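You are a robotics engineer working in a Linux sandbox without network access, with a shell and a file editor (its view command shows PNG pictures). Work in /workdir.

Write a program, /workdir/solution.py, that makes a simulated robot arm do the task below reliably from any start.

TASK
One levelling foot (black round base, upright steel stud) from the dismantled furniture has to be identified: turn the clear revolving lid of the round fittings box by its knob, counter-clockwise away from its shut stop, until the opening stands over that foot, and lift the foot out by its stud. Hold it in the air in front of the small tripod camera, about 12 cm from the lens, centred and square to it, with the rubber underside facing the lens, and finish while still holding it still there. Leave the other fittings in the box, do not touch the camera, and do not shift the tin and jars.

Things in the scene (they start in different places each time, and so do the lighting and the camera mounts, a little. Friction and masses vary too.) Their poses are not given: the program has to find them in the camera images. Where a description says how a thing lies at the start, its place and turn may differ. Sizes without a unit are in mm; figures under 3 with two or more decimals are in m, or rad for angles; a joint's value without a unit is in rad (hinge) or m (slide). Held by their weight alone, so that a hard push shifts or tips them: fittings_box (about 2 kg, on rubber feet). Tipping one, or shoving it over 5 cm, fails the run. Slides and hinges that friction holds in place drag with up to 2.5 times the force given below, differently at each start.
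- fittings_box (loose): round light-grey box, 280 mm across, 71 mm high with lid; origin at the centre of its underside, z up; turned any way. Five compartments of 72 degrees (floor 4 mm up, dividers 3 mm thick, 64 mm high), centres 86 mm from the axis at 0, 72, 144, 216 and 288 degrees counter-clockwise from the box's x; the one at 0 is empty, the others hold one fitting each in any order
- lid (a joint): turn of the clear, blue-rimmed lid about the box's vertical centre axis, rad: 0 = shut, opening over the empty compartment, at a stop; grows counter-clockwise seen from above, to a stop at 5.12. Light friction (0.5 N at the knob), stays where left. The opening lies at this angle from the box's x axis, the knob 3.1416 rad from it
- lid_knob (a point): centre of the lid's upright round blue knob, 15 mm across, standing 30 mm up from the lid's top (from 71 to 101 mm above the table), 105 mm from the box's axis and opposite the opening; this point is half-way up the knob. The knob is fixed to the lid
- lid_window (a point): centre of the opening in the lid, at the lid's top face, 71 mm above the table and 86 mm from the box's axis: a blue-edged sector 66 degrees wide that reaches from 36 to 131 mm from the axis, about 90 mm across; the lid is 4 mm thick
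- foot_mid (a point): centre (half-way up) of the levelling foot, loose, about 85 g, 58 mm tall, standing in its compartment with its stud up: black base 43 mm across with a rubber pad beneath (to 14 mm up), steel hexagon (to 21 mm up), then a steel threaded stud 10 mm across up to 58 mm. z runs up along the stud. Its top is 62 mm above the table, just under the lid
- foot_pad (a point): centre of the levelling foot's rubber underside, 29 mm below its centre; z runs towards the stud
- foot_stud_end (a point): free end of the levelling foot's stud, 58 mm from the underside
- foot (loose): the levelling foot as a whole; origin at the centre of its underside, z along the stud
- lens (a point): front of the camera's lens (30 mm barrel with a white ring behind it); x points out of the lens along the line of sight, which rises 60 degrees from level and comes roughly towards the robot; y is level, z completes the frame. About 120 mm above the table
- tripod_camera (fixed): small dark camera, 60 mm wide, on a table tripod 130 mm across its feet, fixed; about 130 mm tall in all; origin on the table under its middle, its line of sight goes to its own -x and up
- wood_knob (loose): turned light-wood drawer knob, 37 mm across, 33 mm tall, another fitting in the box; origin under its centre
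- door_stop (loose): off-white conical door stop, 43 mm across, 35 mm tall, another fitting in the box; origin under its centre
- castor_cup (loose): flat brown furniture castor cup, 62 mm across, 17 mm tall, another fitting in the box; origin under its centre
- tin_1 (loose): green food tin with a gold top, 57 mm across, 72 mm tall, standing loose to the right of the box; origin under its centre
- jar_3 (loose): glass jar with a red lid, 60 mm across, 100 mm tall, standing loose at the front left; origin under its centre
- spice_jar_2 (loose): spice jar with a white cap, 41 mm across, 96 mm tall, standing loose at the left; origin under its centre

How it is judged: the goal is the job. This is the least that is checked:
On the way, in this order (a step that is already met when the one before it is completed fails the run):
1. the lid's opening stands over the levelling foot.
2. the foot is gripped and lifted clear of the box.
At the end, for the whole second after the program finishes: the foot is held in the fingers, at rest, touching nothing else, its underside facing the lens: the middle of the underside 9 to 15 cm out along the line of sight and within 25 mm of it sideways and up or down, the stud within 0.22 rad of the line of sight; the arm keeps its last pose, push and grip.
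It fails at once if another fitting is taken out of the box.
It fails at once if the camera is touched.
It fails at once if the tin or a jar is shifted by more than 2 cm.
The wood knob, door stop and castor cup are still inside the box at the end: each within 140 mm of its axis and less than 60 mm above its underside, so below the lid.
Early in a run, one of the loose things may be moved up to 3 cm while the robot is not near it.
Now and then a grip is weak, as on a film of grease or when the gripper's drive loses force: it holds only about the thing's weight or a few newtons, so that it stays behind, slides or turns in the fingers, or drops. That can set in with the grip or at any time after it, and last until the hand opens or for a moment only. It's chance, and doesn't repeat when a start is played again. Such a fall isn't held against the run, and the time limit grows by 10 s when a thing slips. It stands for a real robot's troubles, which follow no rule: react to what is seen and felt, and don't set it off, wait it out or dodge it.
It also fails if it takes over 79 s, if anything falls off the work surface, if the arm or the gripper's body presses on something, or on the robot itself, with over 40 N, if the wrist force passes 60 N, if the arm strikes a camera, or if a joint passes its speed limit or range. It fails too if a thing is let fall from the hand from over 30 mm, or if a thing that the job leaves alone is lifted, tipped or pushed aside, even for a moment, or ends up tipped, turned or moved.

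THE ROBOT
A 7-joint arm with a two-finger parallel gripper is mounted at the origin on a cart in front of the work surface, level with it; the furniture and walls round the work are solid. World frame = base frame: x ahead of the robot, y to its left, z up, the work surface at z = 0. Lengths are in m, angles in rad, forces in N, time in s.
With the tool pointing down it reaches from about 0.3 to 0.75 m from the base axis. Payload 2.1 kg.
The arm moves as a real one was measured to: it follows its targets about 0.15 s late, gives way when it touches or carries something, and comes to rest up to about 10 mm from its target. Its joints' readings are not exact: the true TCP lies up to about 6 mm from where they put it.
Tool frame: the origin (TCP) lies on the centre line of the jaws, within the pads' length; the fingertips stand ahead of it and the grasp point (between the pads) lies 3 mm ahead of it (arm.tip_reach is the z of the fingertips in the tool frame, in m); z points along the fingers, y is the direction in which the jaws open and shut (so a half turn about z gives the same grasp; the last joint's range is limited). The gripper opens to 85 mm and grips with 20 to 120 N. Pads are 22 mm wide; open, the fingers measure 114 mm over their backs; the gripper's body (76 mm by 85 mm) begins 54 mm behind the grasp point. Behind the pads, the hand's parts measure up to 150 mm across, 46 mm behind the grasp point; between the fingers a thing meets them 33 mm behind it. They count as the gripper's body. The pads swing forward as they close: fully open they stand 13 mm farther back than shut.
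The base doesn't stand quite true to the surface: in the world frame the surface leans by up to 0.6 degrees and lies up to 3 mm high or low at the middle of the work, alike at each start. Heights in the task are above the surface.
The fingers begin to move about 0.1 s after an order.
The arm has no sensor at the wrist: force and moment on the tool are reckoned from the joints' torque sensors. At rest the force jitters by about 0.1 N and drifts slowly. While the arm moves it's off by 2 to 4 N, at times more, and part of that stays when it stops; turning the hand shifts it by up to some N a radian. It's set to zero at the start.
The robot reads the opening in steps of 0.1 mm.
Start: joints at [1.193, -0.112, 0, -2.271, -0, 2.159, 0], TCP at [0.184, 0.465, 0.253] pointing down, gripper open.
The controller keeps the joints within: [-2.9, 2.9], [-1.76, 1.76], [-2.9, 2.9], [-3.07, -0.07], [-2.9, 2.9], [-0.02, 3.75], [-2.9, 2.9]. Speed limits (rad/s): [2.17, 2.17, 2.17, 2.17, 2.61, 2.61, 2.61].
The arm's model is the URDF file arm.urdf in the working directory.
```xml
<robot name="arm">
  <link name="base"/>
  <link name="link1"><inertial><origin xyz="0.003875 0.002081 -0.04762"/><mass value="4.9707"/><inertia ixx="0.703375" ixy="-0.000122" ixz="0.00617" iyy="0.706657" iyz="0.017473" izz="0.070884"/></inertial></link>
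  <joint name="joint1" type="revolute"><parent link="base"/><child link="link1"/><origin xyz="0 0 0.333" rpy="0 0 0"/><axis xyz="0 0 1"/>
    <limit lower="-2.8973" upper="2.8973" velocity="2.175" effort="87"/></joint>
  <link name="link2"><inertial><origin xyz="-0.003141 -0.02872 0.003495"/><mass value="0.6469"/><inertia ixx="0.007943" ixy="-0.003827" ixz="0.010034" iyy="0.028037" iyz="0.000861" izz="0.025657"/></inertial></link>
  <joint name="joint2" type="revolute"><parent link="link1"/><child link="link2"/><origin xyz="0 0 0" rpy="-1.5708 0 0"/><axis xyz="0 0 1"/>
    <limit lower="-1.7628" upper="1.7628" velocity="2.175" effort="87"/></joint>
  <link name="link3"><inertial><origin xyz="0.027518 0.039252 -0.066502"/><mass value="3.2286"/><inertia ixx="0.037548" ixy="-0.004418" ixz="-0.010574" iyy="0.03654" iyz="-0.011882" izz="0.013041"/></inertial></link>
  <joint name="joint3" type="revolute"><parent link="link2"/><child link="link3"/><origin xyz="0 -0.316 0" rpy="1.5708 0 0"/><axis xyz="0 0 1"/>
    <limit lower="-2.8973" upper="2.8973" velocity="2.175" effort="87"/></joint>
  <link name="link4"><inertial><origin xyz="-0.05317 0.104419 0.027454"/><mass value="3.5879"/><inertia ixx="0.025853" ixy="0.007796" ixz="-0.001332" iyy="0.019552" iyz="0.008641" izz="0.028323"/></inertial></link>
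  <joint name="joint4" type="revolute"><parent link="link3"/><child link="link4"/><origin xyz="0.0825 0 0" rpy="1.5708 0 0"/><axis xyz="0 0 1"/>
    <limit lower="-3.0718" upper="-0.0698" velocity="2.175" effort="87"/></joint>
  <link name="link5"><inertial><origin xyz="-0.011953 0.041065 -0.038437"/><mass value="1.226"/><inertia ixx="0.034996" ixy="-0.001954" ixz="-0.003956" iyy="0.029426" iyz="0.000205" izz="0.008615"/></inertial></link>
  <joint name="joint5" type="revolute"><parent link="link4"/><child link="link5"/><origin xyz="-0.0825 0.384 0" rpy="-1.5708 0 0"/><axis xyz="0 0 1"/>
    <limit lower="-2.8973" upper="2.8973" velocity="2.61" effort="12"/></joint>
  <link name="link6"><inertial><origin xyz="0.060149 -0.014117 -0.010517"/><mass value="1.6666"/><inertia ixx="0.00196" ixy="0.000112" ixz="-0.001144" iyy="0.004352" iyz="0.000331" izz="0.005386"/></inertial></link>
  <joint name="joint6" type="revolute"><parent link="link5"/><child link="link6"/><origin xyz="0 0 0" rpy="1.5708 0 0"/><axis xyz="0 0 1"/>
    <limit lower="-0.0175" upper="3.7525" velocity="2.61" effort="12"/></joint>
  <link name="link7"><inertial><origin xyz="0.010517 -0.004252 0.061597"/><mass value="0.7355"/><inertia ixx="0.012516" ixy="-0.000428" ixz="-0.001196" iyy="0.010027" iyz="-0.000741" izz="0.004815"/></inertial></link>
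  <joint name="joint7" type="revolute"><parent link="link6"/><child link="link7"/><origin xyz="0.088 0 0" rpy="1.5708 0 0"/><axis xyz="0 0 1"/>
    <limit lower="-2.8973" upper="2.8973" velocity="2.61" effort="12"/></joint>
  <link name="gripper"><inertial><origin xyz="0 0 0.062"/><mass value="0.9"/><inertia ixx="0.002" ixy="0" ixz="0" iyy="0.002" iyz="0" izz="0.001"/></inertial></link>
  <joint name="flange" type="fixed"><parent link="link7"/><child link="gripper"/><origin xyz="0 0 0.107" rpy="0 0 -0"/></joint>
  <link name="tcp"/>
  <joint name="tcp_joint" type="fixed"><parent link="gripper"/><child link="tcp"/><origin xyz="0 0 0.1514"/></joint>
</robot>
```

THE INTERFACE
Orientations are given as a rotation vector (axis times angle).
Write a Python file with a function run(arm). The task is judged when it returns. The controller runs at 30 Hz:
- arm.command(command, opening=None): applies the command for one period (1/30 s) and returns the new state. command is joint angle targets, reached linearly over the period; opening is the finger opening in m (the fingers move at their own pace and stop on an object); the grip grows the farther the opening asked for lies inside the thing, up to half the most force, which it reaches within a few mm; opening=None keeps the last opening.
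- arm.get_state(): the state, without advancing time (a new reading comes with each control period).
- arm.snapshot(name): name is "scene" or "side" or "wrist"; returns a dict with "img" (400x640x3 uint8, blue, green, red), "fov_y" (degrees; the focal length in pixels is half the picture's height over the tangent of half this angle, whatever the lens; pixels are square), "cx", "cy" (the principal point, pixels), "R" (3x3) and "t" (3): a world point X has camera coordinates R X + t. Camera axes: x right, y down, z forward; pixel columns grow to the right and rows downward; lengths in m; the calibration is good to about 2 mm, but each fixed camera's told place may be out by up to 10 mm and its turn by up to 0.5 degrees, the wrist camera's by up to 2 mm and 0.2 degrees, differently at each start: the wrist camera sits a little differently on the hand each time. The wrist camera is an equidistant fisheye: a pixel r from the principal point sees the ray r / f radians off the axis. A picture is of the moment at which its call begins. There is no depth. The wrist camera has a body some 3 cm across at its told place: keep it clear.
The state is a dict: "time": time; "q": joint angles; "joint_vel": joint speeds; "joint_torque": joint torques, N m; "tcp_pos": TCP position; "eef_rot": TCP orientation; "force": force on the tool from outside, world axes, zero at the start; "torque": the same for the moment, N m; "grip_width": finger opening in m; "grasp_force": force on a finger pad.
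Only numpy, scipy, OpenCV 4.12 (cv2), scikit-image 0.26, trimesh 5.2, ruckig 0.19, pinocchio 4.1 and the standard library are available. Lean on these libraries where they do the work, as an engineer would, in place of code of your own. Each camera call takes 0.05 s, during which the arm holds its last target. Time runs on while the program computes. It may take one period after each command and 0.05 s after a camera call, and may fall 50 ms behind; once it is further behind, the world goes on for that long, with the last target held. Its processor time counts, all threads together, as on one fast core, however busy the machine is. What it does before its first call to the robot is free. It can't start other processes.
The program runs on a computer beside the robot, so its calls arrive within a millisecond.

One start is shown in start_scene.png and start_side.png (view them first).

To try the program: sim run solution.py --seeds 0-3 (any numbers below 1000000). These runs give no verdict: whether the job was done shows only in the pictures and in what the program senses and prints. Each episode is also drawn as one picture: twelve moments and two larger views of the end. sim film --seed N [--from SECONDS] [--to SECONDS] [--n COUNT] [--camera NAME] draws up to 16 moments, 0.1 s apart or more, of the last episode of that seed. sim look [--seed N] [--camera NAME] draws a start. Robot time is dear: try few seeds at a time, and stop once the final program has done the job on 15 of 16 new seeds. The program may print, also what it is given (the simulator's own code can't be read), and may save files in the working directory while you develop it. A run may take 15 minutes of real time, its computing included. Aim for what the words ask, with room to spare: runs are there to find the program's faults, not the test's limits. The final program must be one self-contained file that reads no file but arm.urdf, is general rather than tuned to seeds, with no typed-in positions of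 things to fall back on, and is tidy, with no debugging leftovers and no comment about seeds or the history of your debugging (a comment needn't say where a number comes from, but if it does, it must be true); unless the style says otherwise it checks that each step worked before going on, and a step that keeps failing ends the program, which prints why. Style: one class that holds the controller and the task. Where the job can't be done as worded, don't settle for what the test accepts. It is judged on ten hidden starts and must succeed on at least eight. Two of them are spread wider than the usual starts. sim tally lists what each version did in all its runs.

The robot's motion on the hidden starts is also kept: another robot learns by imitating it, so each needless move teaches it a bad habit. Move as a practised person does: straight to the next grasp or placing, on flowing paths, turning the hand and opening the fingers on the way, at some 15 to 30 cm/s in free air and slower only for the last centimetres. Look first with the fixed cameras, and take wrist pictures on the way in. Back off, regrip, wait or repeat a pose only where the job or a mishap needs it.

View /workdir/start_scene.png

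View /workdir/start_side.png

```bash
cd /workdir; ls -la; sim --help; sim run --help; sim look --help; sim film --help; nproc; python -V
```

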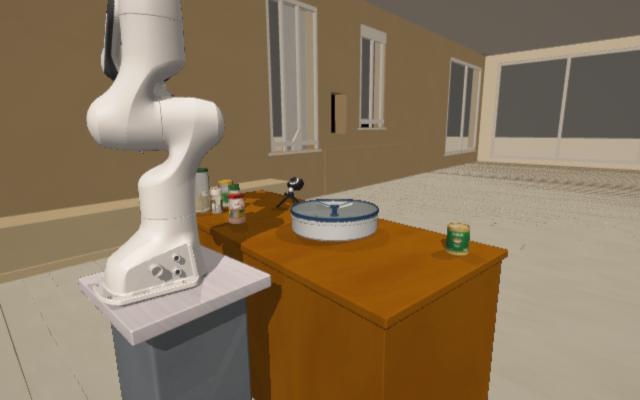

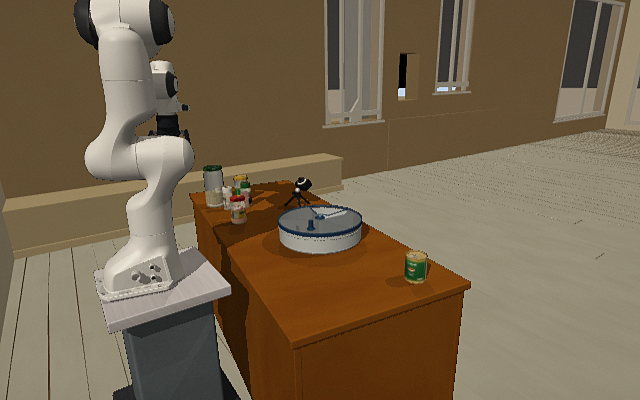

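```text
total 644
drwxr-xr-x  3 agent agent   4096 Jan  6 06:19 .
drwxr-xr-x 23 root  root    4096 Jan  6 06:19 ..
-rw-r--r--  1 agent agent   3563 Jan  1  1970 arm.urdf
drwxr-xr-x  2 agent agent   4096 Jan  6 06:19 pics
-rw-r--r--  1 agent agent 263227 Jan  1  1970 start_scene.png
-rw-r--r--  1 agent agent 375734 Jan  1  1970 start_side.png
usage: sim [-h] {run,look,film,tally} ...

positional arguments:
  {run,look,film,tally}

options:
  -h, --help            show this help message and exit
usage: sim run [-h] [--seeds SEEDS] [--film] program

positional arguments:
  program

options:
  -h, --help     show this help message and exit
  --seeds SEEDS
  --film
usage: sim look [-h] [--seed SEED] [--camera CAMERA]

options:
  -h, --help       show this help message and exit
  --seed SEED
  --camera CAMERA
usage: sim film [-h] [--seed SEED] [--from START] [--to STOP] [--n N]
                [--camera CAMERA]

options:
  -h, --help       show this help message and exit
  --seed SEED
  --from START
  --to STOP
  --n N
  --camera CAMERA
4
Python 3.13.15
```

```bash
cd /workdir; for s in 0 1 2 3; do for c in scene side wrist; do sim look --seed $s --camera $c; done; done; ls pics; sim tally
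```

```text
picture: /workdir/pics/look_1.png
picture: /workdir/pics/look_2.png
picture: /workdir/pics/look_3.png
picture: /workdir/pics/look_4.png
picture: /workdir/pics/look_5.png
picture: /workdir/pics/look_6.png
picture: /workdir/pics/look_7.png
picture: /workdir/pics/look_8.png
picture: /workdir/pics/look_9.png
picture: /workdir/pics/look_10.png
picture: /workdir/pics/look_11.png
picture: /workdir/pics/look_12.png
look_1.png
look_10.png
look_11.png
look_12.png
look_2.png
look_3.png
look_4.png
look_5.png
look_6.png
look_7.png
look_8.png
look_9.png
no runs yet
```

```bash
cd /workdir; python -c "
import cv2,numpy as np
im=[cv2.imread(f'pics/look_{i}.png') for i in range(1,13)]
print(im[0].shape)
cv2.imwrite('m.png',np.vstack([np.hstack(im[3*i:3*i+3]) for i in range(4)]))"
```

View /workdir/m.png

```text
(400, 640, 3)
```

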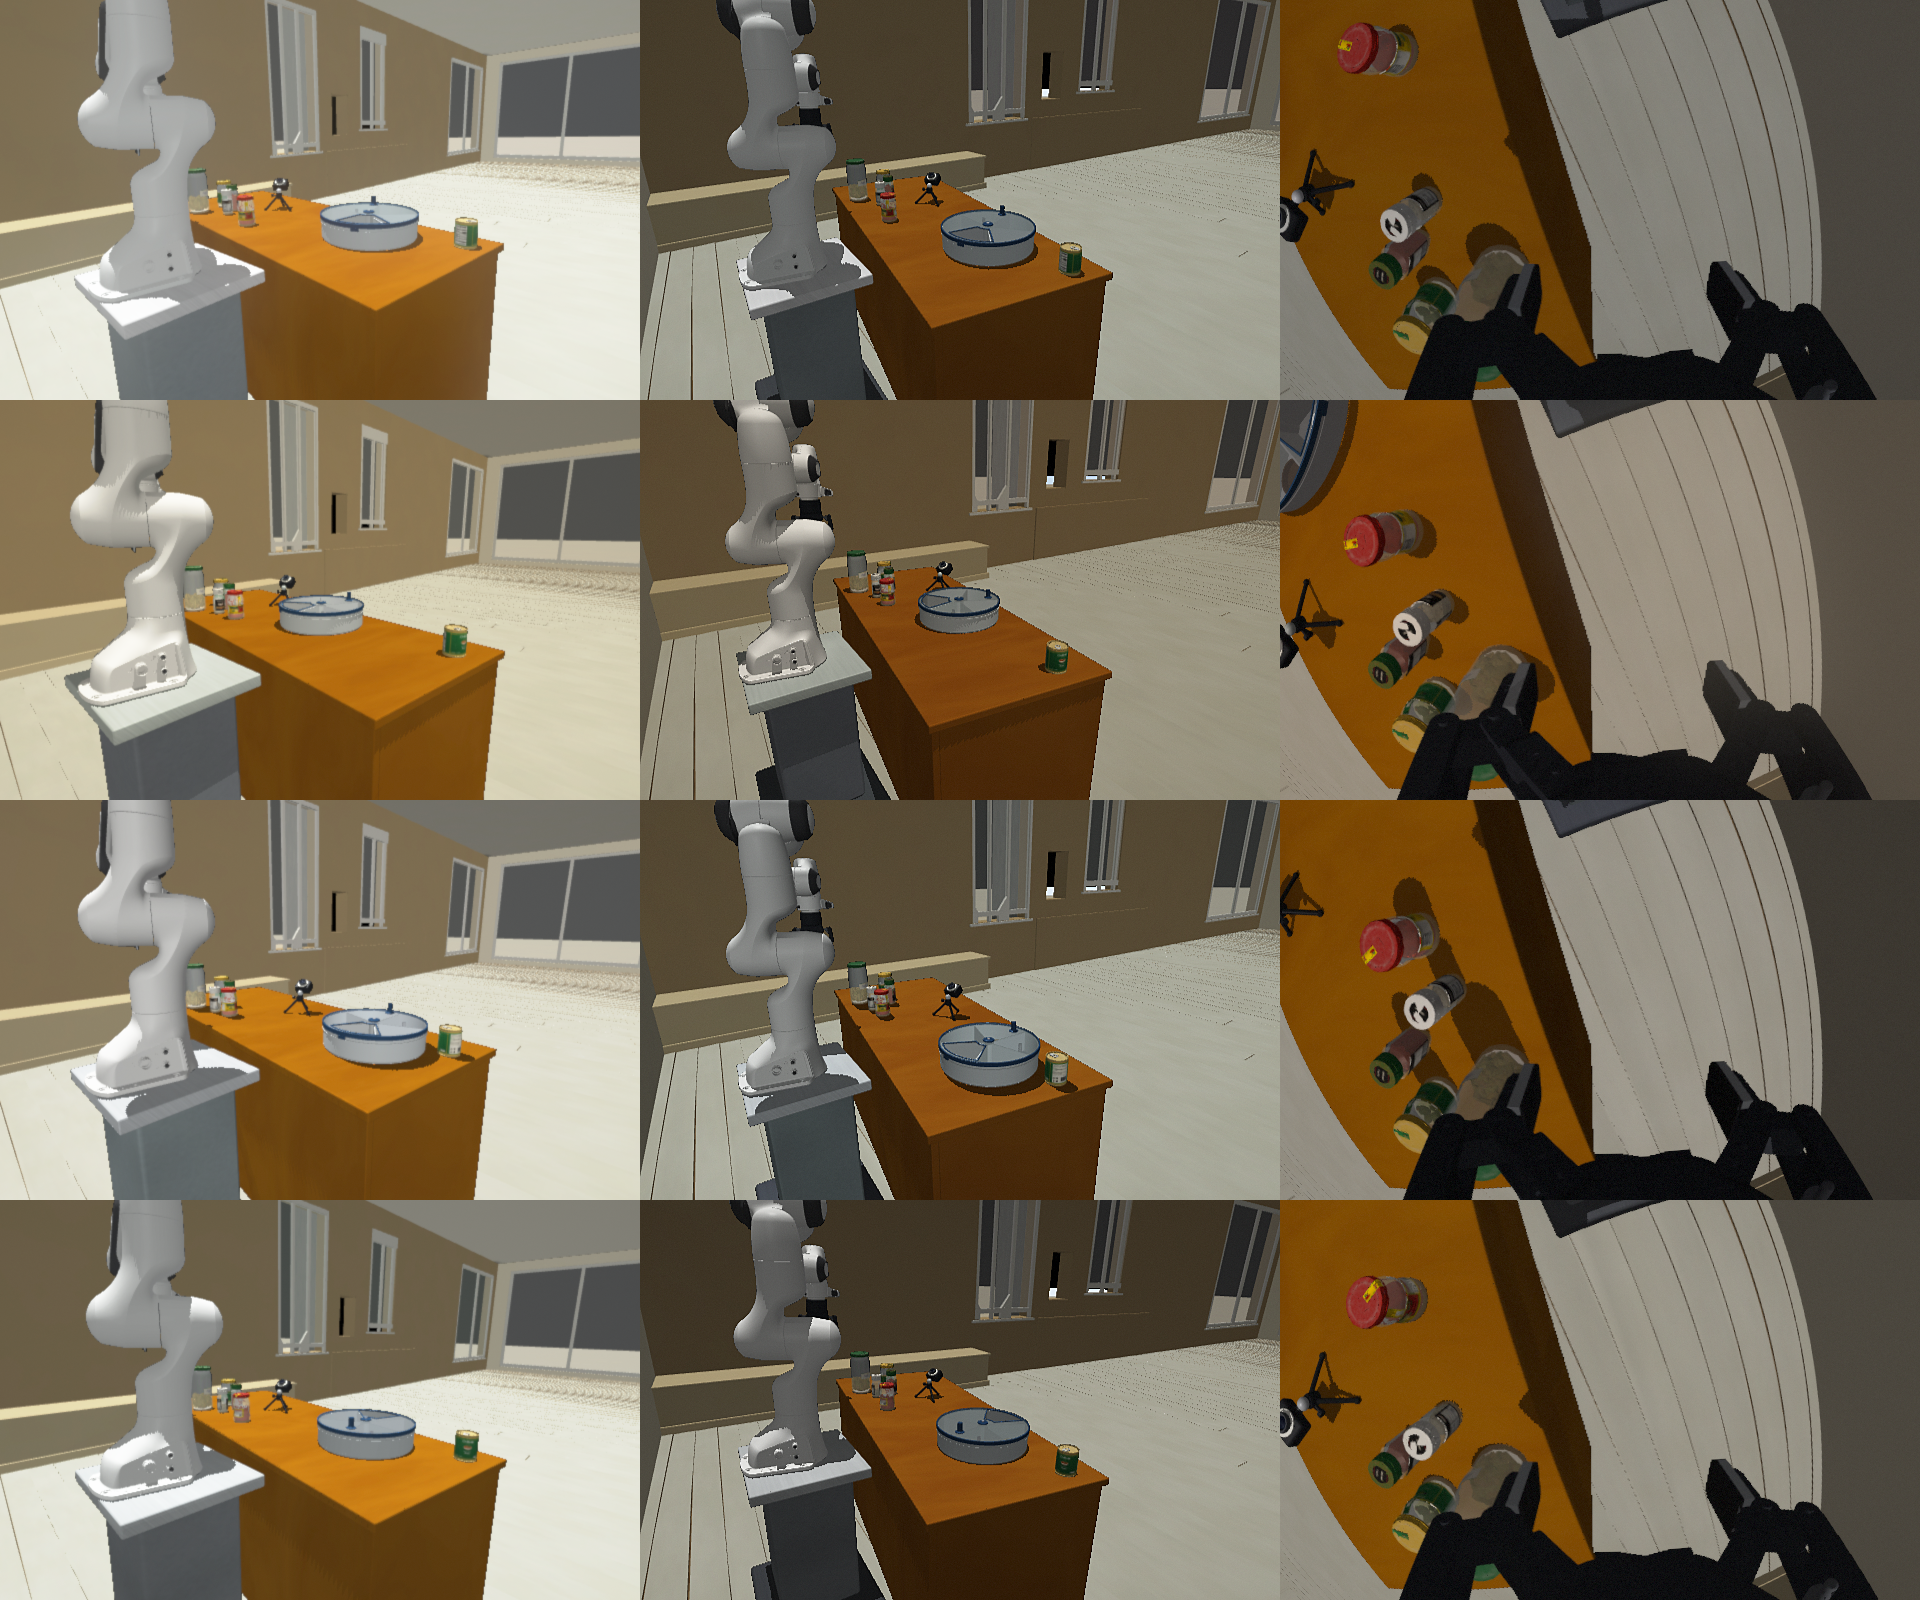

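```bash
cd /workdir; mkdir -p dev data; cat > dev/probe.py <<'E'
import numpy as np, pickle, time
def run(arm):
    np.set_printoptions(precision=4,suppress=True)
    s=arm.get_state(); print(s); print(arm.tip_reach, [a for a in dir(arm) if not a.startswith('_')])
    d={n:arm.snapshot(n) for n in('scene','side','wrist')}
    for n,v in d.items(): print(n,{k:x for k,x in v.items() if k!='img'}, -np.array(v['R']).T@v['t'])
    pickle.dump((s,d),open(f'data/probe_{time.time_ns()}.pkl','wb'))
E
sim run dev/probe.py --seeds 0-1; ls data
```

```text
seed 0: ran (1.45 s)
  peaks (forces smoothed over 0.04 s; joint_speed as a share of its limit): {'wrist_N': 0.05, 'joint_speed': 0.0}
  printed:
    {'time': 0.0, 'q': array([ 1.193 , -0.1124,  0.    , -2.272 , -0.    ,  2.159 ,  0.    ]), 'joint_vel': array([-0.0022, -0.001 , -0.0023, -0.0001,  0.0009,  0.0034,  0.0003]), 'joint_torque': array([  0.0281, -26.1487,  -0.056 ,  22.5634,   0.576 ,   2.5087,
             0.0081]), 'tcp_pos': array([0.1843, 0.4643, 0.2531]), 'eef_rot': array([ 2.5988,  1.7646, -0.0008]), 'force': array([0., 0., 0.]), 'torque': array([-0.0018, -0.0011, -0.0027]), 'grasp_force': 0.0, 'grip_width': 0.08536}
    0.022 ['IKError', 'command', 'get_state', 'snapshot', 'tip_reach']
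    scene {'fov_y': 60.36329966544044, 'cx': 321.5711068781418, 'cy': 198.2693866958379, 'R': array([[ 0.6713, -0.7403, -0.0351],
           [-0.1616, -0.1001, -0.9818],
           [ 0.7233,  0.6647, -0.1868]]), 't': array([-0.3536,  0.1746,  0.7921])} [-0.3074 -0.7709  0.307 ]
    side {'fov_y': 54.56399500967566, 'cx': 315.55021993059177, 'cy': 200.7222769727313, 'R': array([[ 0.8355, -0.5489, -0.0247],
           [-0.1824, -0.2346, -0.9548],
           [ 0.5183,  0.8023, -0.2961]]), 't': array([-0.4331,  0.178 ,  1.0905])} [-0.1709 -1.0708  0.4821]
    wrist {'fov_y': 65.70646984690485, 'cx': 313.1816926927656, 'cy': 201.80663630488093, 'R': array([[-0.9296,  0.3686,  0.0016],
           [ 0.3495,  0.8801,  0.3215],
           [ 0.117 ,  0.2994, -0.9469]]), 't': array([ 0.0148, -0.5149,  0.2196])} [0.168  0.3819 0.3735]
seed 1: ran (1.45 s)
  peaks (forces smoothed over 0.04 s; joint_speed as a share of its limit): {'wrist_N': 0.05, 'joint_speed': 0.0}
  printed:
    {'time': 0.0, 'q': array([ 1.193 , -0.1124,  0.    , -2.272 ,  0.    ,  2.159 , -0.    ]), 'joint_vel': array([-0.0019, -0.0003,  0.0017,  0.0017,  0.0011,  0.0018,  0.0009]), 'joint_torque': array([  0.0305, -26.1312,  -0.0475,  22.5842,   0.5916,   2.5154,
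             0.0078]), 'tcp_pos': array([0.1843, 0.4643, 0.2531]), 'eef_rot': array([ 2.5988,  1.7646, -0.0008]), 'force': array([0., 0., 0.]), 'torque': array([ 0.0026, -0.006 ,  0.0018]), 'grasp_force': 0.0, 'grip_width': 0.08536}
    0.022 ['IKError', 'command', 'get_state', 'snapshot', 'tip_reach']
    scene {'fov_y': 60.36329966544044, 'cx': 321.5711068781418, 'cy': 198.2693866958379, 'R': array([[ 0.6739, -0.7389, -0.0047],
           [-0.1436, -0.1247, -0.9818],
           [ 0.7248,  0.6622, -0.1901]]), 't': array([-0.3586,  0.1652,  0.7655])} [-0.2895 -0.7513  0.306 ]
    side {'fov_y': 54.56399500967566, 'cx': 315.55021993059177, 'cy': 200.7222769727313, 'R': array([[ 0.8399, -0.5426, -0.0099],
           [-0.1865, -0.2715, -0.9442],
           [ 0.5097,  0.7949, -0.3292]]), 't': array([-0.4449,  0.1596,  1.0923])} [-0.1533 -1.0663  0.5059]
    wrist {'fov_y': 65.70646984690485, 'cx': 313.1816926927656, 'cy': 201.80663630488093, 'R': array([[-0.9296,  0.3686,  0.0016],
           [ 0.3495,  0.8801,  0.3215],
           [ 0.117 ,  0.2994, -0.9469]]), 't': array([ 0.0148, -0.5149,  0.2196])} [0.168  0.3819 0.3735]
2 run
probe_1799216430498207053.pkl
probe_1799216430604789199.pkl
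```

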